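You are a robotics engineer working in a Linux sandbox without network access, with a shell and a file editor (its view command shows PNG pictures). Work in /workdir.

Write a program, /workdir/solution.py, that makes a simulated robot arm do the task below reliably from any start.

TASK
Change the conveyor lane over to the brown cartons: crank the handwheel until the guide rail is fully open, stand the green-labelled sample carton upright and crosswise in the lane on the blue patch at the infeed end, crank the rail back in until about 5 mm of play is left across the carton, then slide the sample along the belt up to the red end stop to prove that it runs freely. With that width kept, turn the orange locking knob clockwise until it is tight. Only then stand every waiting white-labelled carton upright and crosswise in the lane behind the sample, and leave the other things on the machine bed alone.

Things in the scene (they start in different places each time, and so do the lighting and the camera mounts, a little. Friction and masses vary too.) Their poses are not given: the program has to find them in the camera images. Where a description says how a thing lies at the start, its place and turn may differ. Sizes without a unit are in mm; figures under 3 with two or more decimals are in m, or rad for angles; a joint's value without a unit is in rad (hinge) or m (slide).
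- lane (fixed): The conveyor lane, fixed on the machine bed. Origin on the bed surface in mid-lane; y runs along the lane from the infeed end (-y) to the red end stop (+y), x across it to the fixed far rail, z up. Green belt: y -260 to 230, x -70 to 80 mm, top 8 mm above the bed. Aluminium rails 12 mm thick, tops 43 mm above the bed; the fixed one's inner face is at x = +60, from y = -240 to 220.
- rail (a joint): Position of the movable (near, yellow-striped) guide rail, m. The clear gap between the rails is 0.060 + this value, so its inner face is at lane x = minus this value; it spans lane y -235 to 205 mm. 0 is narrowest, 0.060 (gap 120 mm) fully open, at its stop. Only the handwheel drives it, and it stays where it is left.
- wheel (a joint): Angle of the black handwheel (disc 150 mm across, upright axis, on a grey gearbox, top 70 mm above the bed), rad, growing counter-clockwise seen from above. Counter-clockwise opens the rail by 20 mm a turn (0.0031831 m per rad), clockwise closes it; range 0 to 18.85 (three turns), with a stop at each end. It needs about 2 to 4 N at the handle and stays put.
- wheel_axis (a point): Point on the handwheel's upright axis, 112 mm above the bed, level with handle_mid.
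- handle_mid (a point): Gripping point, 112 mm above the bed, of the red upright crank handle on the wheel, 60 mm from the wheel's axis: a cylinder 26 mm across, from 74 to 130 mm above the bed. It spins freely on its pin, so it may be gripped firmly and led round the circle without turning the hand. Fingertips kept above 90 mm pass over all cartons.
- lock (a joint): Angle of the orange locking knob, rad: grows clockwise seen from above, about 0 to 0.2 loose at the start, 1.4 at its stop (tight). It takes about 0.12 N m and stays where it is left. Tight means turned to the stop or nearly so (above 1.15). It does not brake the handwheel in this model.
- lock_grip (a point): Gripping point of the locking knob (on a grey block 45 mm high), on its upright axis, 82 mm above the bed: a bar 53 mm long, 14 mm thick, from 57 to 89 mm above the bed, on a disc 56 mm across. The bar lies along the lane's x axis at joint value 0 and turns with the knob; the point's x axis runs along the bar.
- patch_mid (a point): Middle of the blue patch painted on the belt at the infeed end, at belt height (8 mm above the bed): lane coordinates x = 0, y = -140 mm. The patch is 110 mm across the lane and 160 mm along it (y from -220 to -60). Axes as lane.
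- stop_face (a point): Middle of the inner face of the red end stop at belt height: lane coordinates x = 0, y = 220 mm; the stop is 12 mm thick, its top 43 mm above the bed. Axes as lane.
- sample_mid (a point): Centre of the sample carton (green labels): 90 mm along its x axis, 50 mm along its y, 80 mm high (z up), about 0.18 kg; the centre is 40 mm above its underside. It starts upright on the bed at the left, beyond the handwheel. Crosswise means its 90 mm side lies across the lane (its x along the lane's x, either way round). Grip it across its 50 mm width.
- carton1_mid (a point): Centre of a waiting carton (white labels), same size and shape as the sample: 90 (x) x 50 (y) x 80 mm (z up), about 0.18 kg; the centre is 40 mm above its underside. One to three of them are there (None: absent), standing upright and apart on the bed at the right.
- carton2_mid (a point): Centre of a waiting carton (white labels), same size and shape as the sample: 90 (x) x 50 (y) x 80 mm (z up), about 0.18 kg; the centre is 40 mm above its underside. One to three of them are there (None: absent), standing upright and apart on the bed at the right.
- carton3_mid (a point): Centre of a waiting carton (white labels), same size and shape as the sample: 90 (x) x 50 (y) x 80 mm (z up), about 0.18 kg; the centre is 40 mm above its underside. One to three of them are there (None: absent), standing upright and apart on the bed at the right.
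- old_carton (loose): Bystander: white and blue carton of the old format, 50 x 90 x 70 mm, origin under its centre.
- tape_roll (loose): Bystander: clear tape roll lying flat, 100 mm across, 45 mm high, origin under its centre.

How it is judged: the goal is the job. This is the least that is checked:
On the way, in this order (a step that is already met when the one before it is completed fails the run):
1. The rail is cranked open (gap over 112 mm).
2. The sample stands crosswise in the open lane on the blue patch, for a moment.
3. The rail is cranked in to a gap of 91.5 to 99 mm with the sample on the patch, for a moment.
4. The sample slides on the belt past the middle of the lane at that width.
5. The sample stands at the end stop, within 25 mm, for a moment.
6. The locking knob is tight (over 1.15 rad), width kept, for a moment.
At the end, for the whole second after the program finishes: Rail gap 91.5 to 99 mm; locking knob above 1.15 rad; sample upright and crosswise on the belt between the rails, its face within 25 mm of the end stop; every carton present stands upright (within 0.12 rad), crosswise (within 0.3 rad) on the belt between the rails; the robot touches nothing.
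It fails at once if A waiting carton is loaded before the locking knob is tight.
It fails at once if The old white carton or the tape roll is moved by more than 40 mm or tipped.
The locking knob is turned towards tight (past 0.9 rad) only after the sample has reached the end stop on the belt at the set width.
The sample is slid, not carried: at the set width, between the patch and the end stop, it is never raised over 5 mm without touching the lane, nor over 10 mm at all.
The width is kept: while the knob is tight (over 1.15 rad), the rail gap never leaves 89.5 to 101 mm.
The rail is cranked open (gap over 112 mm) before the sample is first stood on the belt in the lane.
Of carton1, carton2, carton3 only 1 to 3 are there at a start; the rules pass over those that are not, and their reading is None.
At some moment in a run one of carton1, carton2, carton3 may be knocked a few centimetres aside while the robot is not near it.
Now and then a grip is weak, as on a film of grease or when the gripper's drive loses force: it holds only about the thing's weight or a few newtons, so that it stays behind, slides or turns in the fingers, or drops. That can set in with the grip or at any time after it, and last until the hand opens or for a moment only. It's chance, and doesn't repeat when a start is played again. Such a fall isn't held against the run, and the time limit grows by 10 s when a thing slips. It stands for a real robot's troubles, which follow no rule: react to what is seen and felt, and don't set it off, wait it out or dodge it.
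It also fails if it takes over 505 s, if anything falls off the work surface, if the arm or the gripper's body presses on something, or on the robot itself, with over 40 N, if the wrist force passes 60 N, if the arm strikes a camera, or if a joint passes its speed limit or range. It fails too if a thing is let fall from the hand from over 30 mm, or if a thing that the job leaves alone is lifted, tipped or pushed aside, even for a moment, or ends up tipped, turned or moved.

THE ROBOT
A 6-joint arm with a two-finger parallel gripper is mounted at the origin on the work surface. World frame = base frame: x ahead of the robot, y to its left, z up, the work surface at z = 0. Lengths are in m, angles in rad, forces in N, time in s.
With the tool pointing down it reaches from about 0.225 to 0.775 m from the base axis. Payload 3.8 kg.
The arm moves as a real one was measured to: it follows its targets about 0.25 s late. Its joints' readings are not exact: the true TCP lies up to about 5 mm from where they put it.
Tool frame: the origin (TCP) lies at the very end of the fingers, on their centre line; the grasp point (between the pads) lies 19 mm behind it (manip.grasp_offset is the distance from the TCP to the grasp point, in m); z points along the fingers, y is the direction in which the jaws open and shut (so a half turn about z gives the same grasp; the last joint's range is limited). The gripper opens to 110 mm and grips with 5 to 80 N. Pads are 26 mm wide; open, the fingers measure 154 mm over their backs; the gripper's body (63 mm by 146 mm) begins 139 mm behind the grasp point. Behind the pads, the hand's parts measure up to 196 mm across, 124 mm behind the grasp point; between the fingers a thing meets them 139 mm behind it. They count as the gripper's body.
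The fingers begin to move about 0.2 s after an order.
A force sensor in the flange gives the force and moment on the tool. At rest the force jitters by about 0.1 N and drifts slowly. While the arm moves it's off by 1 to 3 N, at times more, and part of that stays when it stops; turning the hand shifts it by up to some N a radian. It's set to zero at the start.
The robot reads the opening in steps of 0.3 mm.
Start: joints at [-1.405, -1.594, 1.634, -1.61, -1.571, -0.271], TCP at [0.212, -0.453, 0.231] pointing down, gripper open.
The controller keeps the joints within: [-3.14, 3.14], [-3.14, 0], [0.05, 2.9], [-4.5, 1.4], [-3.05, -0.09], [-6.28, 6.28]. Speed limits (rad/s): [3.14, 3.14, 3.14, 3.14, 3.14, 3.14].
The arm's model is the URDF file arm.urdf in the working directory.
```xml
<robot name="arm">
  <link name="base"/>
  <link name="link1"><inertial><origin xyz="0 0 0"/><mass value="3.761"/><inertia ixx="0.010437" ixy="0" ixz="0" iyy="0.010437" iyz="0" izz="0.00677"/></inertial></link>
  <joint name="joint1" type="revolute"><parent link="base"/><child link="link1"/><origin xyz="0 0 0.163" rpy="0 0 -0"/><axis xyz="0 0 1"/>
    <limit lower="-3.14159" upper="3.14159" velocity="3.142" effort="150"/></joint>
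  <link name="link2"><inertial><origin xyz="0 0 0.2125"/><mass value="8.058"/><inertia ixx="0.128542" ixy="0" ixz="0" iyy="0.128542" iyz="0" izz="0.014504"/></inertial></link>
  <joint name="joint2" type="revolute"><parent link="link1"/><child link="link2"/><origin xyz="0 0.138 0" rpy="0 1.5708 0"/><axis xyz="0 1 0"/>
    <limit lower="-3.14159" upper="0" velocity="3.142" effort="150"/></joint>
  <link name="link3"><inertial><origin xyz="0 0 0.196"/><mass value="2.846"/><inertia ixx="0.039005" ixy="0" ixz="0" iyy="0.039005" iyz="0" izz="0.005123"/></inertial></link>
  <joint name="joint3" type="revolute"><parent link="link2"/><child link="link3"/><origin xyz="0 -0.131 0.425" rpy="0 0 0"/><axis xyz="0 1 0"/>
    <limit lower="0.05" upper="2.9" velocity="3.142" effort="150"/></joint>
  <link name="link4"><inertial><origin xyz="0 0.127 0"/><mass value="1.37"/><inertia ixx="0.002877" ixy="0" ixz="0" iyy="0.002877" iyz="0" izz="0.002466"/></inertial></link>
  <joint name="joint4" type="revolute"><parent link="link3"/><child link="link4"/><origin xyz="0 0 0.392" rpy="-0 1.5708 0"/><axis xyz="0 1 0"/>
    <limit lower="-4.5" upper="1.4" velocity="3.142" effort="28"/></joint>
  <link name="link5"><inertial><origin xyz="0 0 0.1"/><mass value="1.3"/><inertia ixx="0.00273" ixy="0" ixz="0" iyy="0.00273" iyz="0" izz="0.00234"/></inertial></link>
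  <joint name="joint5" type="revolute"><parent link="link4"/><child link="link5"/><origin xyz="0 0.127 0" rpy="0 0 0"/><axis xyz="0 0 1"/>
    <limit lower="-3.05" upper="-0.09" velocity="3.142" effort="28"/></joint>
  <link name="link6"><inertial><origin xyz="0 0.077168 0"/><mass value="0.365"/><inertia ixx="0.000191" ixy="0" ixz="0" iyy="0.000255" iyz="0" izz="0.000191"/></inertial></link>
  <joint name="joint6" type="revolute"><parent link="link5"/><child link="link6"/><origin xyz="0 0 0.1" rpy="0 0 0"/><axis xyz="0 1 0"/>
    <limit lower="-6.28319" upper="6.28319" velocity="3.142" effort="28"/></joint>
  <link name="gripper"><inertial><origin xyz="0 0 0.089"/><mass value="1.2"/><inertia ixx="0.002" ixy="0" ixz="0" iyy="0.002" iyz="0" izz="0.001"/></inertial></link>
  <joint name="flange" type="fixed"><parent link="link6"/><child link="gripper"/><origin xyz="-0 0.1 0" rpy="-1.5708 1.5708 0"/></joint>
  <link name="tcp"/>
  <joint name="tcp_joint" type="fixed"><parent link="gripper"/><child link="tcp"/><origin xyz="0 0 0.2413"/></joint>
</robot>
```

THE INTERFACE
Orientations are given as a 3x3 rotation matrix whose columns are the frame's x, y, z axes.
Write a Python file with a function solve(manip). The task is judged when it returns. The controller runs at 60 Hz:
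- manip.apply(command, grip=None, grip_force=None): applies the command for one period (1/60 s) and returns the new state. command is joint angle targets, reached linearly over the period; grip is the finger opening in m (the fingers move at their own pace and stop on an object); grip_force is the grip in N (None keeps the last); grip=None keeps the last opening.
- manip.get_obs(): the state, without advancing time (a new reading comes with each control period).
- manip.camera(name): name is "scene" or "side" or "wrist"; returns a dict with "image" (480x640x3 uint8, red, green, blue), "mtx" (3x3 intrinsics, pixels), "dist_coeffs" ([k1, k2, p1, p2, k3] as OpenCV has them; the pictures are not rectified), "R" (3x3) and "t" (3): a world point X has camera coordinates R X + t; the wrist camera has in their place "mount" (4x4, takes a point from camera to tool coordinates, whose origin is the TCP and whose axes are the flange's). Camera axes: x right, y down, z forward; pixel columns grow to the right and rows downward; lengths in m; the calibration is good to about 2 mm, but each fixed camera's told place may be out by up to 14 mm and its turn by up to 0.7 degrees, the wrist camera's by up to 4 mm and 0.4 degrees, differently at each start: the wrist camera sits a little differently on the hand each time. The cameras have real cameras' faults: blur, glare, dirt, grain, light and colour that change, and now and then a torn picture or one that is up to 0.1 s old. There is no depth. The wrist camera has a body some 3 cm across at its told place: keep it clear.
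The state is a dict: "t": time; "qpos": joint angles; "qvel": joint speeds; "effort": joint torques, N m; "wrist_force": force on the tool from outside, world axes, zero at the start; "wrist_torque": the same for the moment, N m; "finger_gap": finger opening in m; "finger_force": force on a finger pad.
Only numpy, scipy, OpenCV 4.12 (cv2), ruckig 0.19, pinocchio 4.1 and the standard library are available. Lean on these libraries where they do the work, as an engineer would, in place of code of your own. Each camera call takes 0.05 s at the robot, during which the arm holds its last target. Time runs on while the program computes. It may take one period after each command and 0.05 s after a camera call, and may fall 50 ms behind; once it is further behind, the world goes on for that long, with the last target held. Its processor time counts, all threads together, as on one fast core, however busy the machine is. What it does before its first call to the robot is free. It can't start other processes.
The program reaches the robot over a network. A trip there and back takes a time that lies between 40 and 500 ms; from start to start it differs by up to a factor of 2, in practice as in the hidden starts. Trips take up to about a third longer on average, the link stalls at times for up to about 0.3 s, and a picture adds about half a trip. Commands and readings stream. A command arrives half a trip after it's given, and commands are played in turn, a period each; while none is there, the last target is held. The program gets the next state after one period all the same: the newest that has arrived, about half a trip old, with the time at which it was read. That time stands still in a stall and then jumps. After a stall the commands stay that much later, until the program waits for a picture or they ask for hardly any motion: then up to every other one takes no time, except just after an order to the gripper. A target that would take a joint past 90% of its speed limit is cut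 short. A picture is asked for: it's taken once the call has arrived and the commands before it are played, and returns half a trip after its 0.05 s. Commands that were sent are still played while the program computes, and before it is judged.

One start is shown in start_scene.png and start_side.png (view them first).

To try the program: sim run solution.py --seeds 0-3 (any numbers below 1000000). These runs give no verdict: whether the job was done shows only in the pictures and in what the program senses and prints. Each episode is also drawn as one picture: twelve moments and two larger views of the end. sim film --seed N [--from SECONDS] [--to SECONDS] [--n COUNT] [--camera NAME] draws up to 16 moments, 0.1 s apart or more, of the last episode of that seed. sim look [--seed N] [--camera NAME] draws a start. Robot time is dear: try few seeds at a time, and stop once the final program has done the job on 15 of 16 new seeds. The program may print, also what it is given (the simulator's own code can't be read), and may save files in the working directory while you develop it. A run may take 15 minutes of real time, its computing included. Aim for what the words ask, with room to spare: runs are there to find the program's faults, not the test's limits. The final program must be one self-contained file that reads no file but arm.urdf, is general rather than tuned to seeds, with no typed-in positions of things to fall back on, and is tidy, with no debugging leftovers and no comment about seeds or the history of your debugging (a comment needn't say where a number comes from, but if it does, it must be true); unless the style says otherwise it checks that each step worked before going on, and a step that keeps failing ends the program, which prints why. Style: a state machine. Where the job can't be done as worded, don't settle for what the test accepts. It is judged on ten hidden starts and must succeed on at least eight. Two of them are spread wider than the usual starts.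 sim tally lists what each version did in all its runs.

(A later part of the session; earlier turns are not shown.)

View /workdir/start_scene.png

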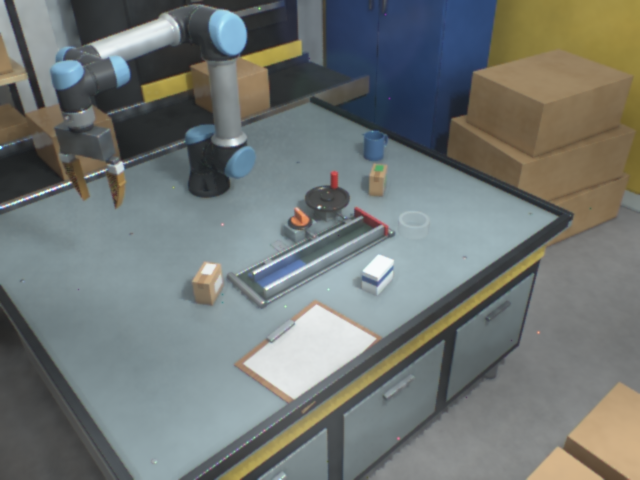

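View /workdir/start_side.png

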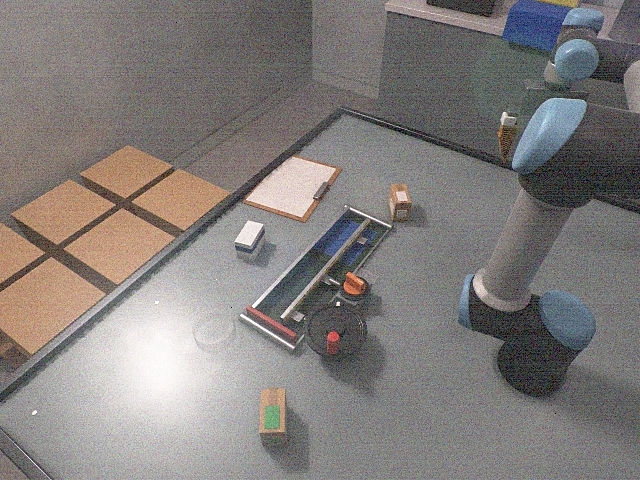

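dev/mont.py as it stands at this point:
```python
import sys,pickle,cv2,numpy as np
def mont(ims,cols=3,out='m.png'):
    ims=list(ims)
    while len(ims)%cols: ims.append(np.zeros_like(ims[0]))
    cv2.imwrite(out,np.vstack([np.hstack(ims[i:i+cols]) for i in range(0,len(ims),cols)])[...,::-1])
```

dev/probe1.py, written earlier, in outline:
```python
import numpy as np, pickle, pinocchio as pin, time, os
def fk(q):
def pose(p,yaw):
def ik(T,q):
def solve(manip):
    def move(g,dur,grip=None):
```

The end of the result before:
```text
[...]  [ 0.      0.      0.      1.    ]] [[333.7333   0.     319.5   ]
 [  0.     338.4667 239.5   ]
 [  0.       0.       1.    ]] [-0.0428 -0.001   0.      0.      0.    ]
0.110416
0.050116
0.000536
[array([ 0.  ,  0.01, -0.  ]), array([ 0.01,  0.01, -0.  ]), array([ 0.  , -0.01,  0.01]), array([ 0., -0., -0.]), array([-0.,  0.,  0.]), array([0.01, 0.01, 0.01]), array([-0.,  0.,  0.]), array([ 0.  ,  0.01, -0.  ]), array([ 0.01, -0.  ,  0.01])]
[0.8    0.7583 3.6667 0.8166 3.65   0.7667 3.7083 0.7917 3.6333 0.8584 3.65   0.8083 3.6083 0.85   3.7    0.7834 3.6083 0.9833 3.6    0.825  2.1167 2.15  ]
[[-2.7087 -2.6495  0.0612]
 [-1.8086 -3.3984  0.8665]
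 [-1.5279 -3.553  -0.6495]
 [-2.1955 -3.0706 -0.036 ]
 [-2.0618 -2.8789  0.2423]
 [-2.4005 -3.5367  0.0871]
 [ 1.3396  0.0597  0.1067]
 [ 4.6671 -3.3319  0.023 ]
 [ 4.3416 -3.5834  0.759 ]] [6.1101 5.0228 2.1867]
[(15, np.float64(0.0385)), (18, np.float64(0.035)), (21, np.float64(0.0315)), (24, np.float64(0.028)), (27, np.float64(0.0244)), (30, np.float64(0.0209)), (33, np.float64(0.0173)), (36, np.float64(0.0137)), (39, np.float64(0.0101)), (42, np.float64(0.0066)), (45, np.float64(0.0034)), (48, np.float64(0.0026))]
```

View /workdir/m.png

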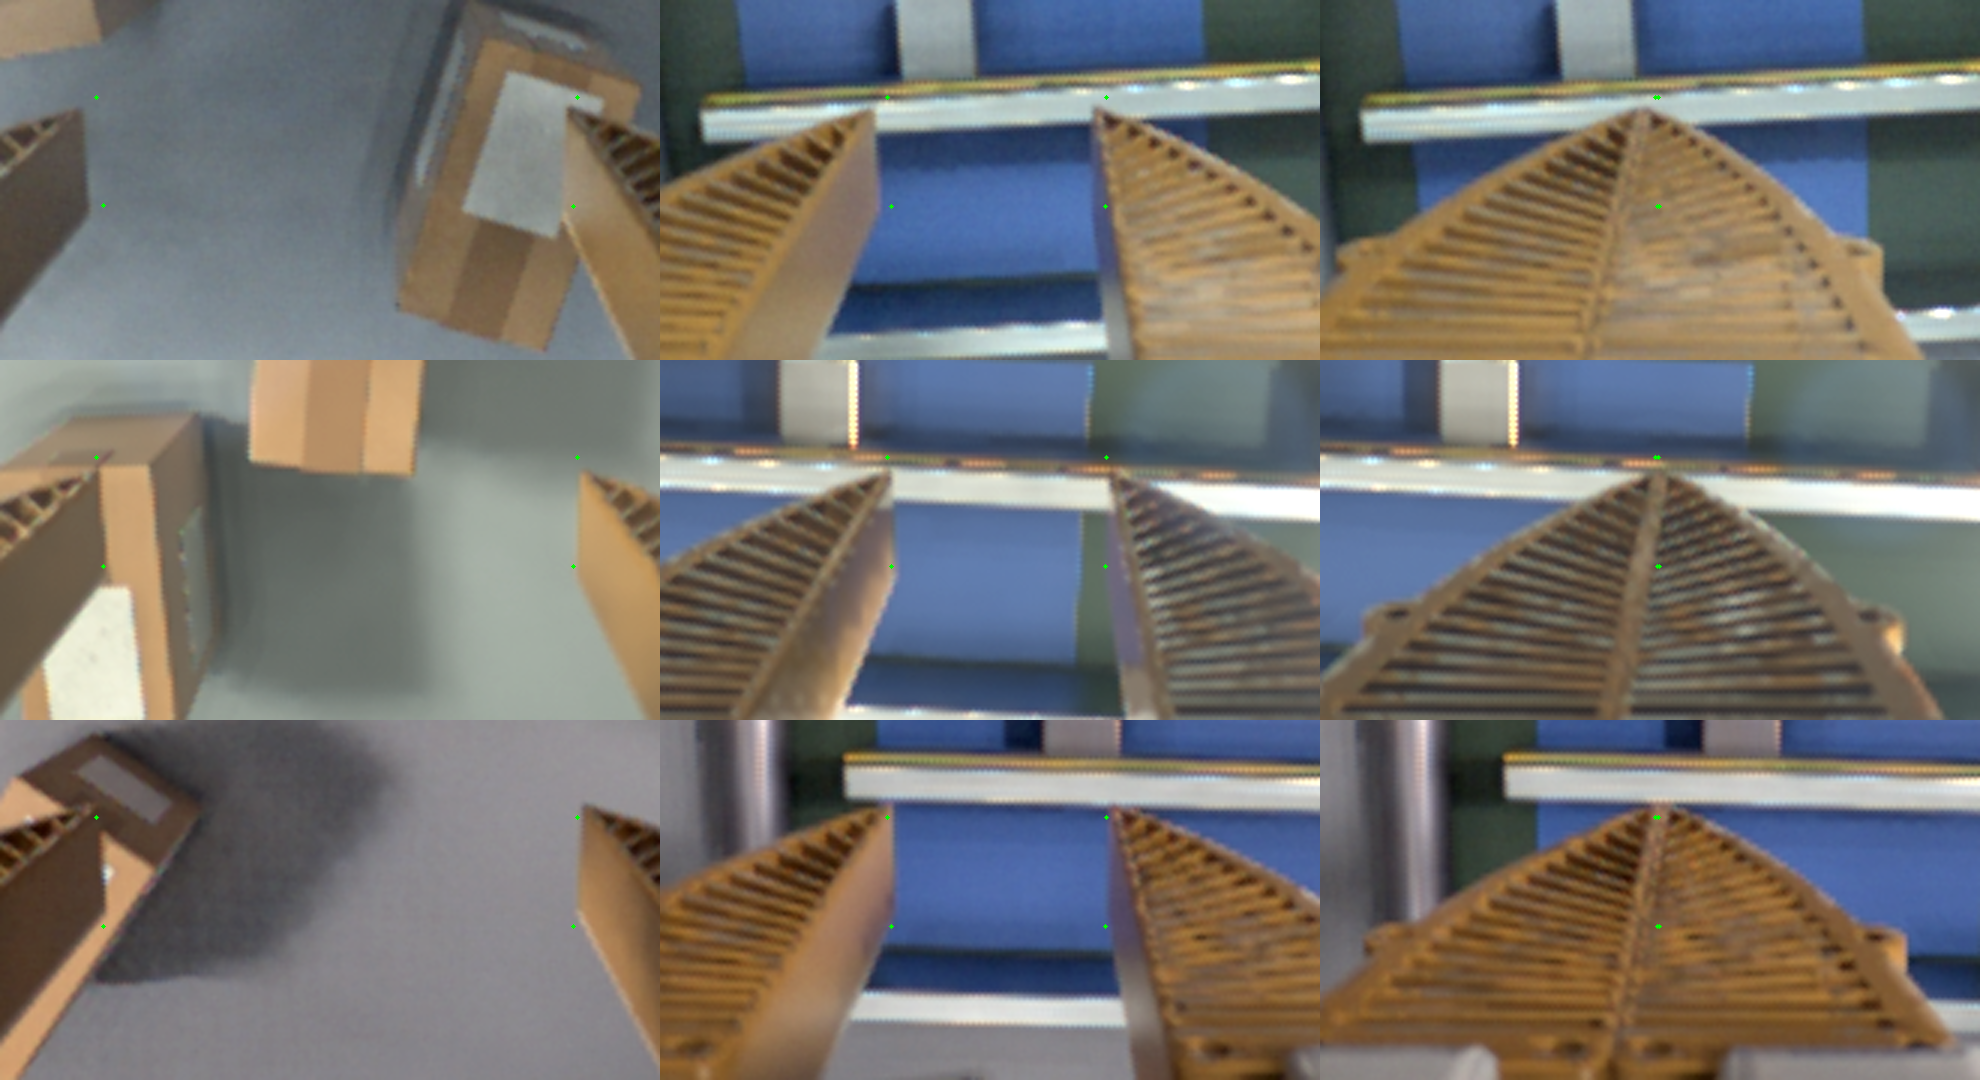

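```bash
cd /workdir; python3 -c "
import sys;sys.path.insert(0,'dev')
from mont import *
ims=[]
for k,i in ((0,17),(1,17),(2,17),(0,11),(1,11),(2,11)):
  s,l=pickle.load(open(f'data/p1_{k}.pkl','rb'))
  im=s[i]['image']
  ims.append(cv2.resize(im[10:270,230:600] if i==17 else im[40:300,110:480],None,fx=2.6,fy=2.6,interpolation=cv2.INTER_CUBIC))
mont(ims,2)
"
```

View /workdir/m.png

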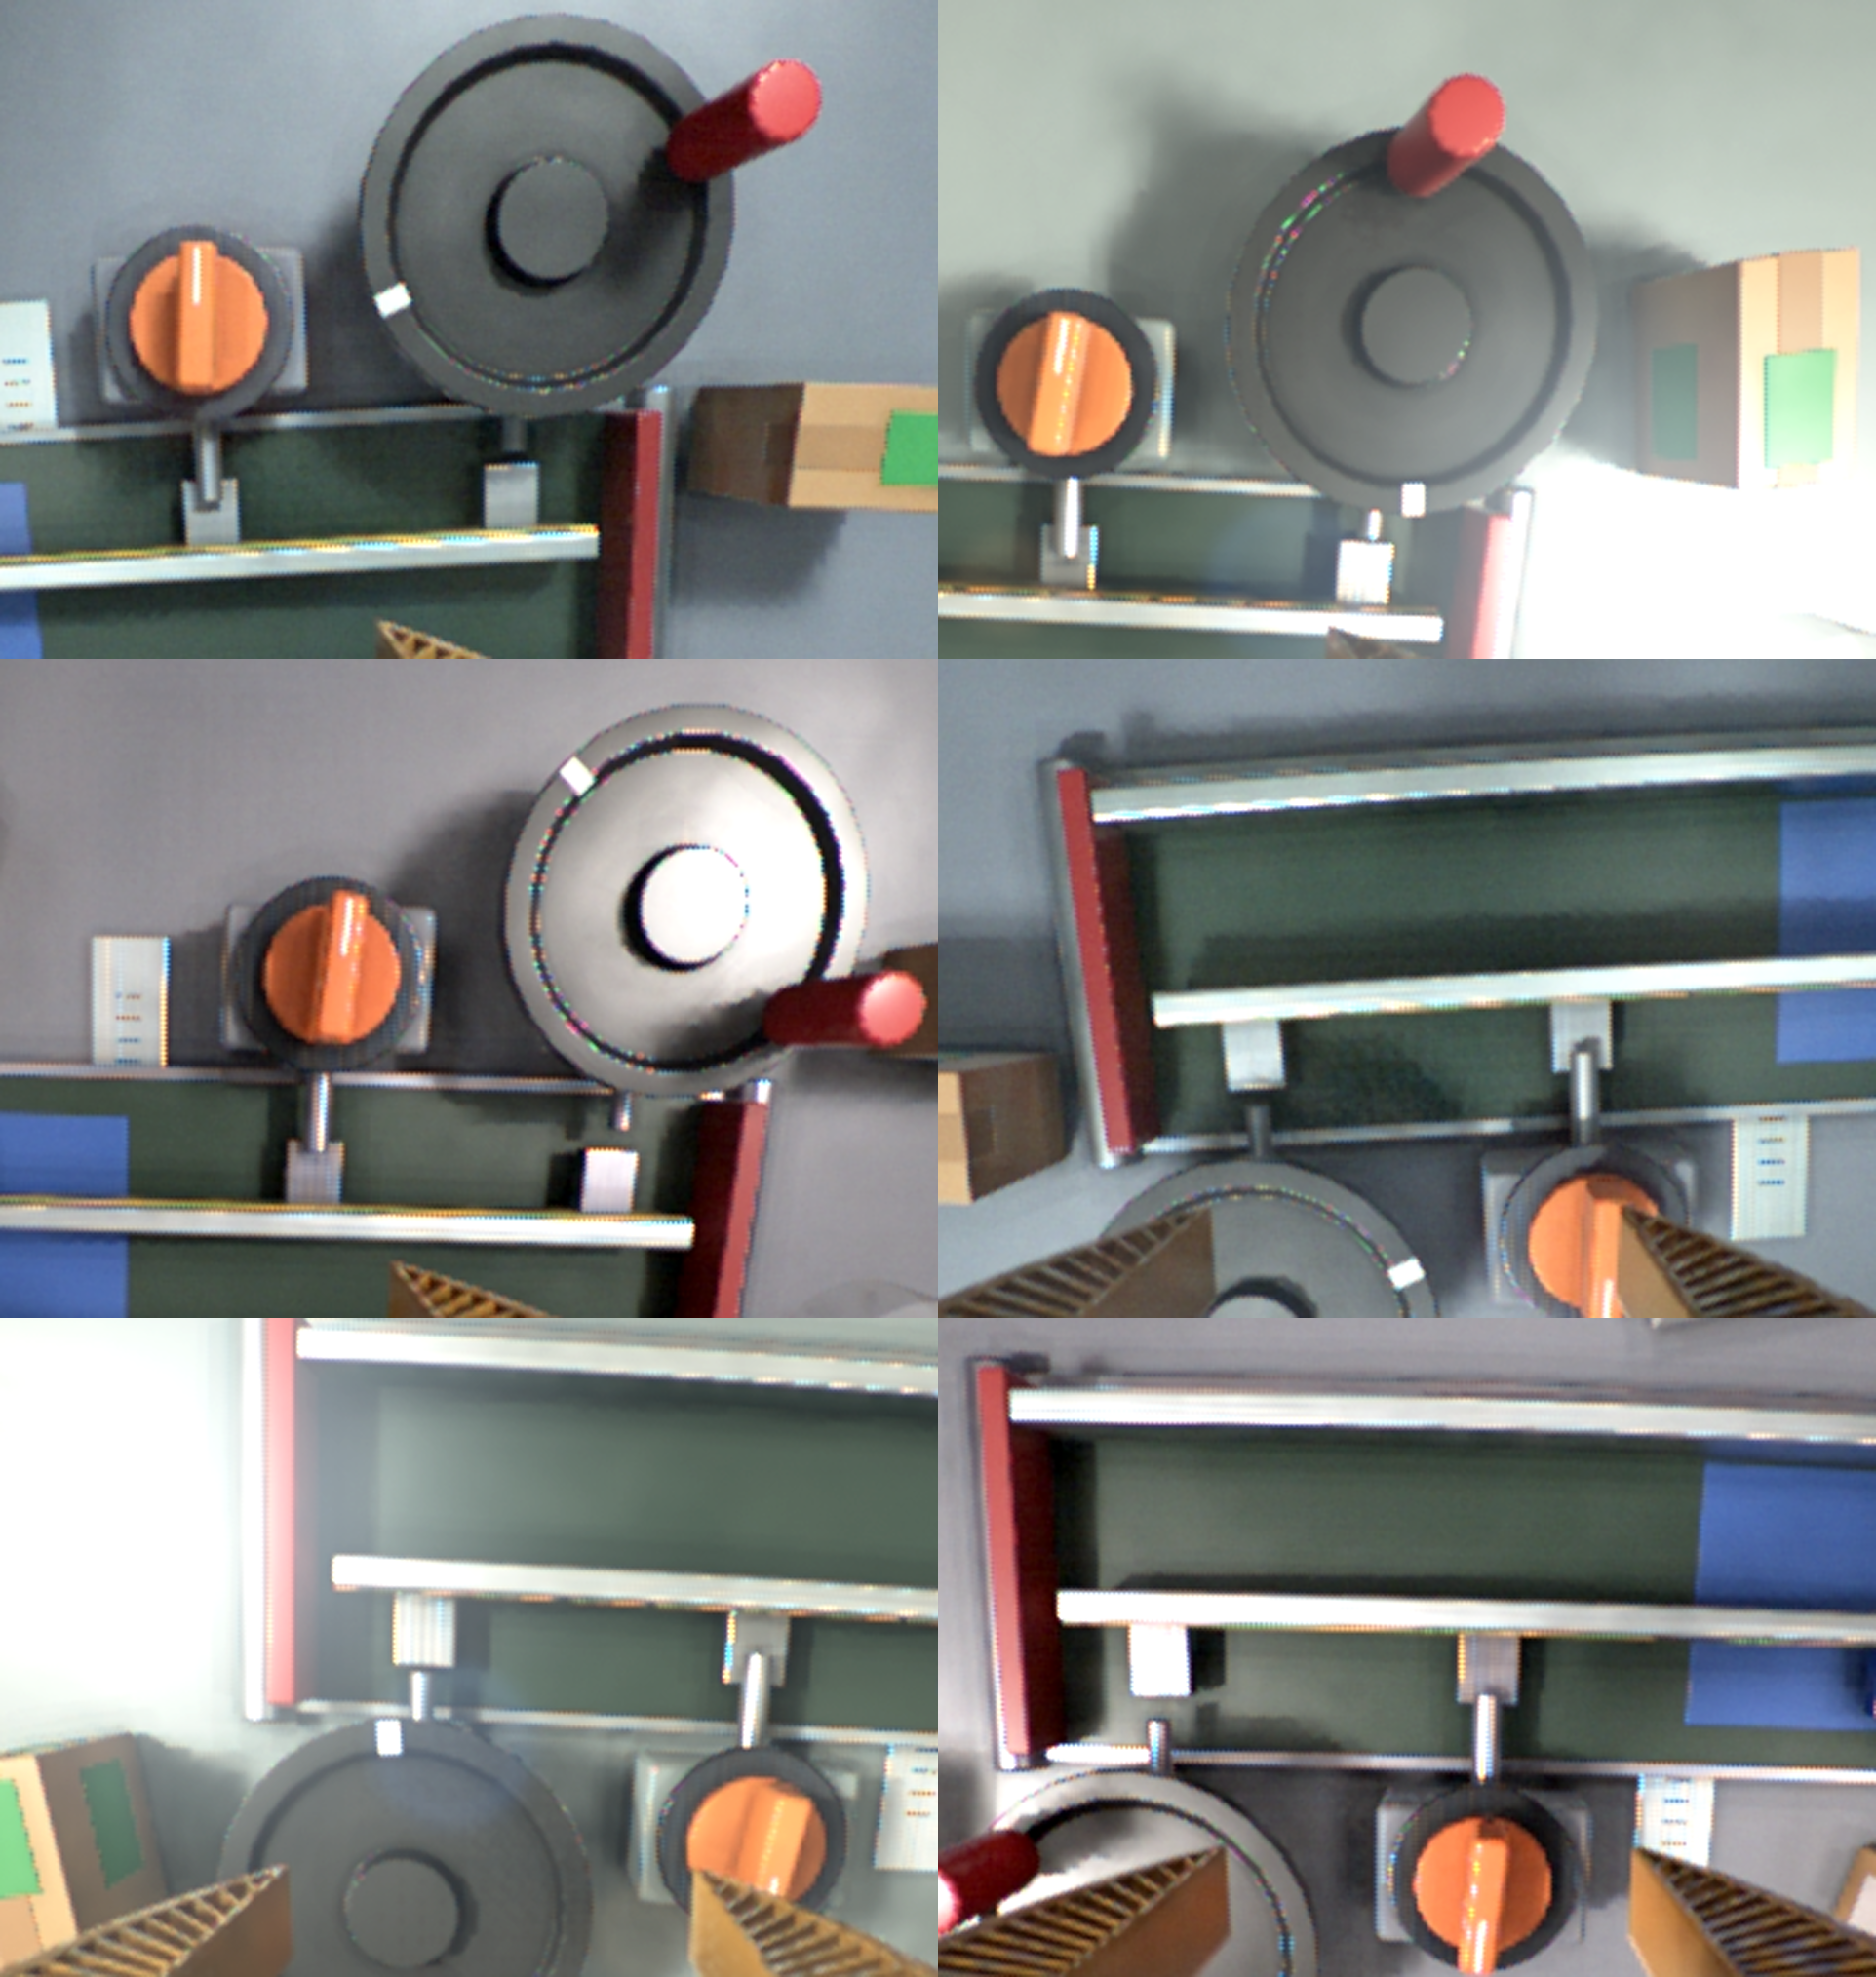

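```bash
cd /workdir; cat > dev/head.py <<'E'
"""Change a conveyor lane over to a new carton format.

All poses come from the wrist camera: colour finds a thing roughly, then the edges of its
model are fitted to the pictures.  The job is a state machine (class Changeover): each state
does one step, checks it and names the next state.  Units are m, rad, N and s.
"""
from collections import Counter, deque, namedtuple
from functools import cached_property

import cv2
import numpy as np
import pinocchio as pin
import ruckig
from scipy import ndimage, optimize

cv2.setNumThreads(1)

DT = 1 / 60

# Lane, in lane coordinates.
BELT_Z, RAIL_Z, RAIL_THICKNESS = 0.008, 0.043, 0.012
FIXED_RAIL_X, FIXED_RAIL_Y, MOVING_RAIL_Y = 0.060, (-0.240, 0.220), (-0.235, 0.205)
PATCH_X, PATCH_Y, STOP_Y = 0.055, (-0.220, -0.060), 0.220
OPEN_GAP, SET_GAP = 0.120, 0.095

# Handwheel and locking knob.
WHEEL_RADIUS, WHEEL_Z, CRANK_RADIUS, GAP_PER_RAD = 0.075, 0.070, 0.060, 0.0031831
HANDLE_RADIUS, HANDLE_Z = 0.013, (0.074, 0.130)
KNOB_RADIUS, KNOB_DISC_Z, KNOB_TOP_Z, KNOB_BAR, KNOB_STOP = 0.028, 0.057, 0.089, 0.014, 1.4

CARTON = np.array([0.090, 0.050, 0.080])


class StepFailed(Exception):
    """A step did not work; it may be tried again."""


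# ---------------------------------------------------------------- geometry

def wrap(angle, period=2 * np.pi):
    return (angle + period / 2) % period - period / 2


def heading(angle):
    return np.array([np.cos(angle), np.sin(angle)])


def bearing(xy):
    return np.arctan2(xy[1], xy[0])


def frame(x=0.0, y=0.0, z=0.0, yaw=0.0, pitch=0.0, roll=0.0):
    matrix = np.eye(4)
    matrix[:3, :3] = pin.rpy.rpyToMatrix(roll, pitch, yaw)
    matrix[:3, 3] = x, y, z
    return matrix


def transform(matrix, points):
    return np.asarray(points) @ matrix[:3, :3].T + matrix[:3, 3]


def at_height(xy, z):
    xy = np.asarray(xy)
    return np.concatenate([xy, np.full(xy.shape[:-1] + (1,), z)], axis=-1)


def segment(start, end, step=0.005):
    count = max(2, int(np.linalg.norm(np.subtract(end, start)) / step) + 1)
    return np.linspace(start, end, count)


def circle(radius, z, count=60):
    return at_height(radius * heading(np.linspace(0, 2 * np.pi, count + 1)).T, z)


def box_corners(size):
    """Corners of a box about its centre."""
    return (np.indices((2, 2, 2)).reshape(3, -1).T - 0.5) * size


def grid(xs, ys):
    return np.stack(np.meshgrid(xs, ys, indexing="ij"), axis=-1)


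def grid_around(xy, reach, step):
    offsets = np.arange(-reach, reach + step / 2, step)
    return grid(xy[0] + offsets, xy[1] + offsets)


E
cat > dev/vision.py <<'E'
# ---------------------------------------------------------------- pictures

class View:
    """One undistorted wrist picture, with the hand's pose and colour layers to search in."""

    def __init__(self, shot, tool, mount, finger_gap):
        self.mtx, self.tool, self.mount = shot["mtx"], tool, mount
        image = cv2.undistort(shot["image"], self.mtx, shot["dist_coeffs"])
        image = cv2.GaussianBlur(image.astype(np.float32), (0, 0), 0.8)
        self.clear = self._clear_of_hand(image.shape[:2], finger_gap)
        self.r, self.g, self.b = cv2.split(image * self._white_balance(image))

    def _clear_of_hand(self, shape, finger_gap):
        """Mask of the pixels that show neither the fingers nor the gripper's body."""
        clear = np.ones(shape, np.uint8)
        to_camera = np.linalg.inv(self.mount)
        for side in (-1, 1):
            finger = [(x, side * (finger_gap / 2 + y), z) for x in (-0.014, 0.014)
                      for y, z in ((0, 0), (0, -0.14), (0.022, -0.06), (0.045, -0.14))]
            hull = cv2.convexHull(self.pixels(transform(to_camera, finger)).astype(np.int32))
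            cv2.fillConvexPoly(clear, hull, 0)
        clear[int(0.76 * shape[0]):] = 0
        return cv2.erode(clear, np.ones((13, 13), np.uint8), borderValue=0)

    def _white_balance(self, image):
        """Gains that make the grey machine bed neutral."""
        colours = image[::6, ::6][self.clear[::6, ::6] > 0]
        top, low = colours.max(axis=1), colours.min(axis=1)
        grey = colours[(top < 240) & (low > 60) & (low > 0.7 * top)]
        if len(grey) < 100:
            return np.ones(3, np.float32)
        bed = np.median(grey, axis=0)
        return bed.mean() / bed

    @property
    def camera(self):
        return self.tool @ self.mount

    @cached_property
    def light(self):
        return (self.r + self.g + self.b) / 3

    @cached_property
    def blue(self):
        return self.b - self.g

    @cached_property
    def red(self):
        return self.r - self.g - np.abs(self.g - self.b)

    @cached_property
    def warm(self):
        return self.r - self.b

    @cached_property
    def saturation(self):
        return self.warm / (self.r + 15)

    @cached_property
    def tan(self):
        """How much a pixel is like cardboard, in light or in shade."""
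        return 200 * np.clip(self.saturation, 0, 0.4)

    @cached_property
    def is_blue(self):
        return np.float32(self.blue > 0.15 * self.b + 4)

    @cached_property
    def is_red(self):
        return np.float32((self.red > 0.15 * self.r + 6) & (self.g - self.b < 0.18 * self.warm))

    @cached_property
    def is_green(self):
        return np.float32(self.g - np.maximum(self.r, self.b) > 0.08 * self.g + 14)

    @cached_property
    def is_orange(self):
        return np.float32((self.saturation > 0.45) & (self.r - self.g > 0.55 * self.warm)
                          & (self.g - self.b > 0.15 * self.warm))

    @cached_property
    def is_carton(self):
        """Cardboard, together with the labels that it surrounds."""
        brown = (self.saturation > 0.13) & (self.g - self.b > 0.25 * self.warm)
        brown = np.uint8((brown | (self.is_green > 0)) & (self.clear > 0))
        brown = cv2.morphologyEx(brown, cv2.MORPH_OPEN, np.ones((2, 2), np.uint8))
        brown = cv2.morphologyEx(brown, cv2.MORPH_CLOSE, np.ones((5, 5), np.uint8))
        holes, count = ndimage.label(brown == 0)
        label_sized = np.bincount(holes.ravel(), minlength=count + 1) < 4000
        return np.float32((brown > 0) | label_sized[holes])

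    def pixels(self, camera_points):
        depth = np.maximum(camera_points[..., 2:], 1e-3)
        return camera_points[..., :2] / depth * np.diag(self.mtx)[:2] + self.mtx[:2, 2]

    def read(self, layer, pixels):
        """A layer's values on a 2-D array of pixels; NaN where the hand or the border is."""
        pixels = pixels.astype(np.float32)
        values = cv2.remap(getattr(self, layer), pixels, None, cv2.INTER_LINEAR)
        seen = cv2.remap(self.clear, pixels, None, cv2.INTER_NEAREST)
        return np.where(seen > 0, values, np.nan)

    def sample(self, layer, points):
        """A layer's values at a 2-D array of world points."""
        return self.read(layer, self.pixels(transform(np.linalg.inv(self.camera), points)))


def mean_seen(values, axis=0):
    """Mean of the values that are not NaN; 0 where there are none."""
    return np.nansum(values, axis=axis) / np.maximum(np.isfinite(values).sum(axis=axis), 1)


def plan_view(views, layer, cells, *heights):
    """A layer on a grid of places, over all views: its lowest value at the given heights."""
    return np.min([mean_seen([view.sample(layer, at_height(cells, z)) for view in views])
                   for z in heights], axis=0)


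def peak(score, cells):
    index = np.unravel_index(np.argmax(score), score.shape)
    return cells[index], score[index]


# ---------------------------------------------------------------- edge fitting

# A line of points in the frame of a model's part.  Seen from above, the layer is higher on
# the line's left, or on either side if the edge is not signed.
Edge = namedtuple("Edge", "layer points part signed", defaults=(0, True))
Fit = namedtuple("Fit", "x support")


def find_edge(view, edge, to_camera, reach):
    """Search across a model edge: model points, normals, pixels found and their weights."""
    ends = view.pixels(transform(to_camera, edge.points))
    along = np.diff(ends, axis=0)
    along /= np.linalg.norm(along, axis=1, keepdims=True) + 1e-9
    normal = np.column_stack([along[:, 1], -along[:, 0]])
    middle = (ends[1:] + ends[:-1]) / 2
    offsets = np.arange(-reach - 1, reach + 1.1, 0.5)
    rays = middle[:, None] + offsets[:, None] * normal[:, None]
    profile = np.mean([view.read(edge.layer, rays + shift * along[:, None])
                       for shift in (-1.5, 0, 1.5)], axis=0)
    seen = np.isfinite(profile).all(axis=1)
    slope = profile[seen, 2:] - profile[seen, :-2]
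    slope = slope if edge.signed else np.abs(slope)
    offsets = offsets[1:-1]
    best = 1 + np.argmax((slope * np.exp(-0.5 * (offsets / reach) ** 2))[:, 1:-1], axis=1)
    before, top, after = (slope[np.arange(len(best)), best + k] for k in (-1, 0, 1))
    fraction = np.clip((after - before) / np.maximum(2 * (2 * top - before - after), 1e-3), -1, 1)
    found = middle[seen] + (offsets[best] + 0.5 * fraction)[:, None] * normal[seen]
    points = (edge.points[1:] + edge.points[:-1])[seen] / 2
    return points, normal[seen], found, np.clip((top - 1.5) / 6, 0, 1)


def fit_edges(views, edges, frames, guess, spread, reaches=(8, 4, 3)):
    """Fit a model's parameters x, which lie within about `spread` of `guess`.

    edges(view, x) lists the model's edges; frames(view, x) gives for each of its parts the
    transform into the camera.  Support is the share of the edges in sight that were found.
    """
    guess, spread = np.array(guess, float), np.array(spread, float)

    def misses(x, matches):
        result = []
        for view, found_edges in zip(views, matches):
            parts = frames(view, x)
            for part, (points, normal, found, _) in found_edges:
                pixels = view.pixels(transform(parts[part], points))
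                result.append(np.sum((pixels - found) * normal, axis=1))
        return np.concatenate(result)

    def residuals(scaled, matches, weights, tolerance):
        miss = misses(guess + scaled * spread, matches) / tolerance
        return np.concatenate([0.5 * weights * np.sign(miss) * np.sqrt(np.log1p(miss ** 2)), scaled])

    scaled = np.zeros(len(guess))
    for reach in reaches:
        x = guess + scaled * spread
        matches = [[(edge.part, find_edge(view, edge, frames(view, x)[edge.part], reach))
                    for edge in edges(view, x)] for view in views]
        weights = np.concatenate([match[3] for found in matches for _, match in found])
        if len(weights) < 10:
            return Fit(guess, 0.0)
        scaled = optimize.least_squares(residuals, scaled, args=(matches, weights, reach / 3),
                                        xtol=1e-3, ftol=1e-4, max_nfev=15).x
    x = guess + scaled * spread
    return Fit(x, np.mean((np.abs(misses(x, matches)) < 1.5) & (weights > 0.2)))


def rigid(view, x):
    """Frames of a one-part model whose parameters are its pose in the world."""
    return [np.linalg.inv(view.camera) @ frame(*x)]


def silhouette(view, to_camera, vertices, layer):
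    """The outline of a convex body as an edge."""
    pixels = view.pixels(transform(to_camera, vertices)).astype(np.float32)
    hull = vertices[cv2.convexHull(pixels, clockwise=True, returnPoints=False).ravel()]
    sides = [segment(a, b, 0.003)[:-1] for a, b in zip(hull, np.roll(hull, -1, axis=0))]
    return Edge(layer, np.vstack(sides + [hull[:1]]))


# ---------------------------------------------------------------- the lane

class Lane(namedtuple("Lane", "x y z yaw gap")):
    """Pose of the lane and the clear gap between its rails."""

    def point(self, x, y):
        return transform(frame(*self[:4]), (x, y, 0))[:2]

    def local(self, xy):
        return transform(np.linalg.inv(frame(*self[:4])), at_height(xy, self.z))[..., :2]

    @property
    def middle(self):
        """Lane x midway between the rails."""
        return FIXED_RAIL_X - self.gap / 2


def rectangle(layer, xs, ys, z, part=0):
    """The near, +y, far and -y sides of a level rectangle in which the layer is high."""
    corners = [(xs[0], ys[1], z), (xs[0], ys[0], z), (xs[1], ys[0], z), (xs[1], ys[1], z)]
    near, infeed, far, outfeed = (
        Edge(layer, segment(corners[i], corners[(i + 1) % 4], 0.008 if i % 2 == 0 else 0.003), part)
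        for i in range(4))
    return near, outfeed, far, infeed


def lane_edges(view, x):
    """Part 0 is fixed; part 1 is the movable rail, with its inner face at x = 0."""
    fixed = rectangle("light", (FIXED_RAIL_X, FIXED_RAIL_X + RAIL_THICKNESS), FIXED_RAIL_Y, RAIL_Z)
    moving = rectangle("light", (-RAIL_THICKNESS, 0), MOVING_RAIL_Y, RAIL_Z, part=1)
    patch = rectangle("blue", (-PATCH_X, PATCH_X), PATCH_Y, BELT_Z)
    stop = rectangle("red", (-PATCH_X, PATCH_X), (STOP_Y, STOP_Y + RAIL_THICKNESS), RAIL_Z)
    return [fixed[0], fixed[2], *moving, patch[1], patch[3], stop[1], stop[3]]


def lane_frames(camera, x):
    fixed = np.linalg.inv(camera) @ frame(*x[:4])
    return [fixed, fixed @ frame(FIXED_RAIL_X - x[4])]


def rail_contrast(views, poses, xs):
    """For lane poses (n x 4 x 4) and lane x values: how much a rail top stands out there."""
    def strip(offset):
        points = at_height(grid(xs + offset, np.linspace(-0.22, 0.19, 24)), RAIL_Z).reshape(-1, 3)
        world = points @ poses[:, :3, :3].transpose(0, 2, 1) + poses[:, None, :3, 3]
        light = np.array([view.sample("light", world) for view in views])
        return mean_seen(light.reshape(len(views), len(poses), len(xs), -1), axis=(0, 3))
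    return (strip(-0.003) + strip(0.003) - strip(-0.011) - strip(0.011)) / 2


def search_gap(views, lane):
    gaps = np.arange(0.056, OPEN_GAP + 0.004, 0.001)
    contrast = rail_contrast(views, frame(*lane[:4])[None], FIXED_RAIL_X - gaps - RAIL_THICKNESS / 2)
    return lane._replace(gap=gaps[np.argmax(contrast)])


def search_lane(views, cells):
    """Rough lane pose from the blue patch, the red stop and the fixed rail."""
    step = cells[1, 0, 0] - cells[0, 0, 0]
    blue = ndimage.uniform_filter(plan_view(views, "is_blue", cells, BELT_Z), int(0.12 / step))
    red = ndimage.maximum_filter(ndimage.uniform_filter(plan_view(views, "is_red", cells, RAIL_Z), 3), 7)
    stop_line = grid(np.linspace(-0.05, 0.05, 7), [STOP_Y - np.mean(PATCH_Y)]).reshape(-1, 2)
    best = (0.0, None, None)
    for yaw in np.arange(-1.0, 1.0, 0.04):
        shifts = transform(frame(yaw=yaw), at_height(stop_line, 0))[:, :2] / step
        stop = np.mean([ndimage.shift(red, -shift.round(), order=0) for shift in shifts], axis=0)
        patch, score = peak(blue * (stop + 0.2), cells)
        best = max(best, (score, patch, yaw), key=lambda item: item[0])
    score, patch, yaw = best
    if score < 0.15:
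        raise StepFailed("the lane is not in sight")
    poses = np.array([frame(*patch, 0, yaw + turn) @ frame(shift, -np.mean(PATCH_Y))
                      for turn in np.arange(-0.14, 0.14, 0.01) for shift in np.arange(-0.03, 0.03, 0.002)])
    pose = poses[np.argmax(rail_contrast(views, poses, np.array([FIXED_RAIL_X + RAIL_THICKNESS / 2])))]
    return search_gap(views, Lane(*pose[:3, 3], bearing(pose[:, 0]), 0.0))


def fit_lane(views, lane, spread=0.004, reaches=(5, 3, 3)):
    fit = fit_edges(views, lane_edges, lambda view, x: lane_frames(view.camera, x), lane,
                    (spread, spread, 0.003, 3 * spread, 0.004), reaches)
    if fit.support < 0.4:
        raise StepFailed(f"the lane does not fit the picture (support {fit.support:.2f})")
    return Lane(*fit.x)


def fit_mount(views, lane):
    """Fit the camera's place on the hand, and the lane, to views at several turns of the hand."""
    def mount(x):
        return views[0].mount @ frame(*x[5:11])

    def frames(view, x):
        slant = frame(*x[:3]) @ frame(0, 0, 0, 0, *x[11:]) @ frame(*-x[:3])
        return lane_frames(slant @ view.tool @ mount(x), x)

    fit = fit_edges(views, lane_edges, frames, [*lane] + [0] * 8,
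                    [0.01, 0.01, 0.005, 0.02, 0.004] + [0.0025] * 3 + [0.004] * 5, (9, 5, 3, 3))
    if fit.support < 0.4:
        raise StepFailed(f"the camera could not be calibrated (support {fit.support:.2f})")
    return mount(fit.x), Lane(*fit.x[:5])


E
cat > dev/t1.py <<'E'
import sys;sys.path.insert(0,'dev')
from mont import *
from probe1 import fk
import time
exec(open('dev/head.py').read()+open('dev/vision.py').read())
np.set_printoptions(precision=4,suppress=True,linewidth=200)
def draw(v,edges,parts):
    im=np.clip(cv2.merge([v.r,v.g,v.b]),0,255).astype(np.uint8); im[v.clear==0]//=2
    for e in edges:
        for u in v.pixels(transform(parts[e.part],e.points)): cv2.circle(im,tuple(u.round().astype(int)),0,(255,0,255),-1)
    return im
if __name__=='__main__':
  ims=[]
  for k in range(3):
    s,l=pickle.load(open(f'data/p1_{k}.pkl','rb'))
    V=[View(c,fk(c['q']),c['mount'],c['gap']) for c in s[3:21:2]]
    t=time.time()
    cells=grid(np.arange(0.15,0.85,.004),np.arange(-.75,.75,.004))
    lane=search_lane([V[0],V[3]],cells); print(np.array(lane),time.time()-t)
    lane=fit_lane([V[3]],lane,.01,(10,6,3)); print(np.array(lane),time.time()-t)
    m,lane=fit_mount([V[i] for i in (2,3,4,6,7,8)],lane); print(np.array(lane),time.time()-t); print(m)
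    for i in (2,3,4,5,6,7,8):
        v=V[i]; v.mount=m; l2=fit_lane([v],lane); d=(np.array(l2)-lane)*1000
        P=lane_frames(v.camera,l2); r=[]
        for e in lane_edges(v,l2):
            p,n,f,w=find_edge(v,e,P[e.part],3); r.append(np.median(((f-v.pixels(transform(P[e.part],p)))*n).sum(1)) if len(p) else np.nan)
        print(i,d.round(1),np.round(r,1))
        if i in(3,6,8): ims.append(draw(v,lane_edges(v,l2),P))
  mont(ims,3)
E
python3 dev/t1.py
```

View /workdir/m.png

```text
[0.6116 0.0536 0.     0.06   0.068 ] 0.15796470642089844
[0.6122 0.033  0.0031 0.0584 0.0665] 0.18209505081176758
[0.6146 0.0294 0.0038 0.0549 0.0663] 0.5073986053466797
[[ 0.0013  0.9786  0.2058 -0.0702]
 [-1.      0.0014 -0.0003 -0.0152]
 [-0.0006 -0.2058  0.9786 -0.2222]
 [ 0.      0.      0.      1.    ]]
2 [-0.3  0.   1.4  0.1 -0.2] [ 0.9  0.6  0.3  nan  0.1 -3.5 -0.3 -0.1  nan  nan]
3 [ 0.1 -0.2 -0.6  2.2  0.2] [ 0.5  0.4  0.3  0.1  0.1  0.  -0.5 -0.2  0.1  0.1]
4 [ 0.1 -0.4  0.3 -0.2  0.1] [ 1.5  0.6  1.   0.3  0.1  0.3 -0.4 -0.1  0.2  0.1]
5 [ 1.8 -0.2  0.3  0.8  1.4] [ 0.2  1.5  2.2  1.   0.1  nan  nan  nan -0.1  0.1]
6 [ 0.8 -0.  -1.5  2.7 -0.1] [ 0.7  0.5  0.7 -0.1  0.5  nan  0.1  nan  nan  0. ]
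7 [-0.2 -0.4  0.3  3.7 -0.5] [ 0.4  0.3  0.7  0.4  0.6 -3.5 -0.8 -0.6  0.2  0.4]
8 [-0.2 -0.2  0.   1.7 -0.5] [ 0.7  0.5  0.5  nan  0.5  nan -0.3 -0.2  nan  nan]
[ 0.635  -0.0099  0.     -0.05    0.071 ] 0.14725375175476074
[ 0.6327 -0.0198  0.0019 -0.0521  0.0704] 0.17307114601135254
[ 0.6358 -0.0172  0.0028 -0.0475  0.0704] 0.45557546615600586
[[-0.0053  0.9787  0.2054 -0.0707]
 [-1.     -0.006   0.0027 -0.0123]
 [ 0.0039 -0.2054  0.9787 -0.2221]
 [ 0.      0.      0.      1.    ]]
2 [ 0.1 -0.1  1.  -0.3  0.4] [ 0.3  1.5  1.   nan  0.6  0.3 -0.5 -0.1  nan  nan]
3 [ 0.  -0.5 -0.7  0.3 -0. ] [ 0.6  0.6  0.4 -0.4  0.3  3.5 -0.3 -0.   2.5  0.5]
4 [0.1 0.1 0.4 0.4 0. ] [ 1.   1.2  0.9  0.1  0.4  nan -0.1 -0.1  0.3  0.3]
5 [ 0.6 -0.4 -0.3  0.8 -0.6] [ nan  nan  0.7  0.4  0.6  nan  nan  nan -0.  -0.1]
6 [ 1.4 -0.7 -3.2  1.9  0.2] [ 0.9  0.9  0.8  nan  0.6  nan -0.4  nan  1.2  0.7]
7 [-0.2 -1.6 -0.9  1.6 -0.7] [ 0.7  0.7  0.6 -1.9  0.6 -2.3  0.5  0.2  0.8  2. ]
8 [-0.1  0.2 -0.6  3.2 -0.7] [ 0.9  0.9  0.4 -0.7  1.   3.5 -0.1 -0.1  0.8 -0.1]
[ 0.6182  0.0862  0.     -0.03    0.063 ] 0.14331746101379395
[ 0.617   0.0693  0.0022 -0.027   0.0626] 0.16658377647399902
[ 0.6139  0.0707  0.0026 -0.0261  0.0625] 0.42609238624572754
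[[-0.0017  0.9781  0.2082 -0.066 ]
 [-1.     -0.0019  0.0007 -0.0113]
 [ 0.0011 -0.2081  0.9781 -0.2223]
 [ 0.      0.      0.      1.    ]]
2 [-0.  -0.1  0.7 -0.8 -0.2] [ 1.5  0.8  1.2  nan  0.4  1.3 -0.3 -0.2  nan  nan]
3 [ 0.  -0.3 -0.   0.7  0.1] [ 0.4  0.4  0.4  0.   0.2 -0.1 -0.5 -0.2  0.4  0.3]
4 [ 0.3 -0.3 -0.1  0.6  0.2] [ 0.8  0.8  0.8  0.1  0.3 -2.  -0.6 -0.1  0.7  0.9]
5 [ 1.2 -0.7 -1.1 -0.5  0.8] [ 0.   nan  1.1  0.2  0.6  nan -0.1  nan  0.2  0.1]
6 [ 0.8 -0.3 -1.8  0.3 -0. ] [ 1.   0.7  1.   nan  0.7  nan -0.2  nan  nan  nan]
7 [-0.1 -0.2 -0.2  0.8 -0.2] [ 0.6  0.6  0.9  0.7  0.5  3.5 -1.  -1.   0.8  0.3]
8 [-0.3 -0.1  0.4  1.8 -0.7] [ 0.9  0.8  0.9  nan  1.  -3.2 -0.6 -0.2  nan  nan]
```

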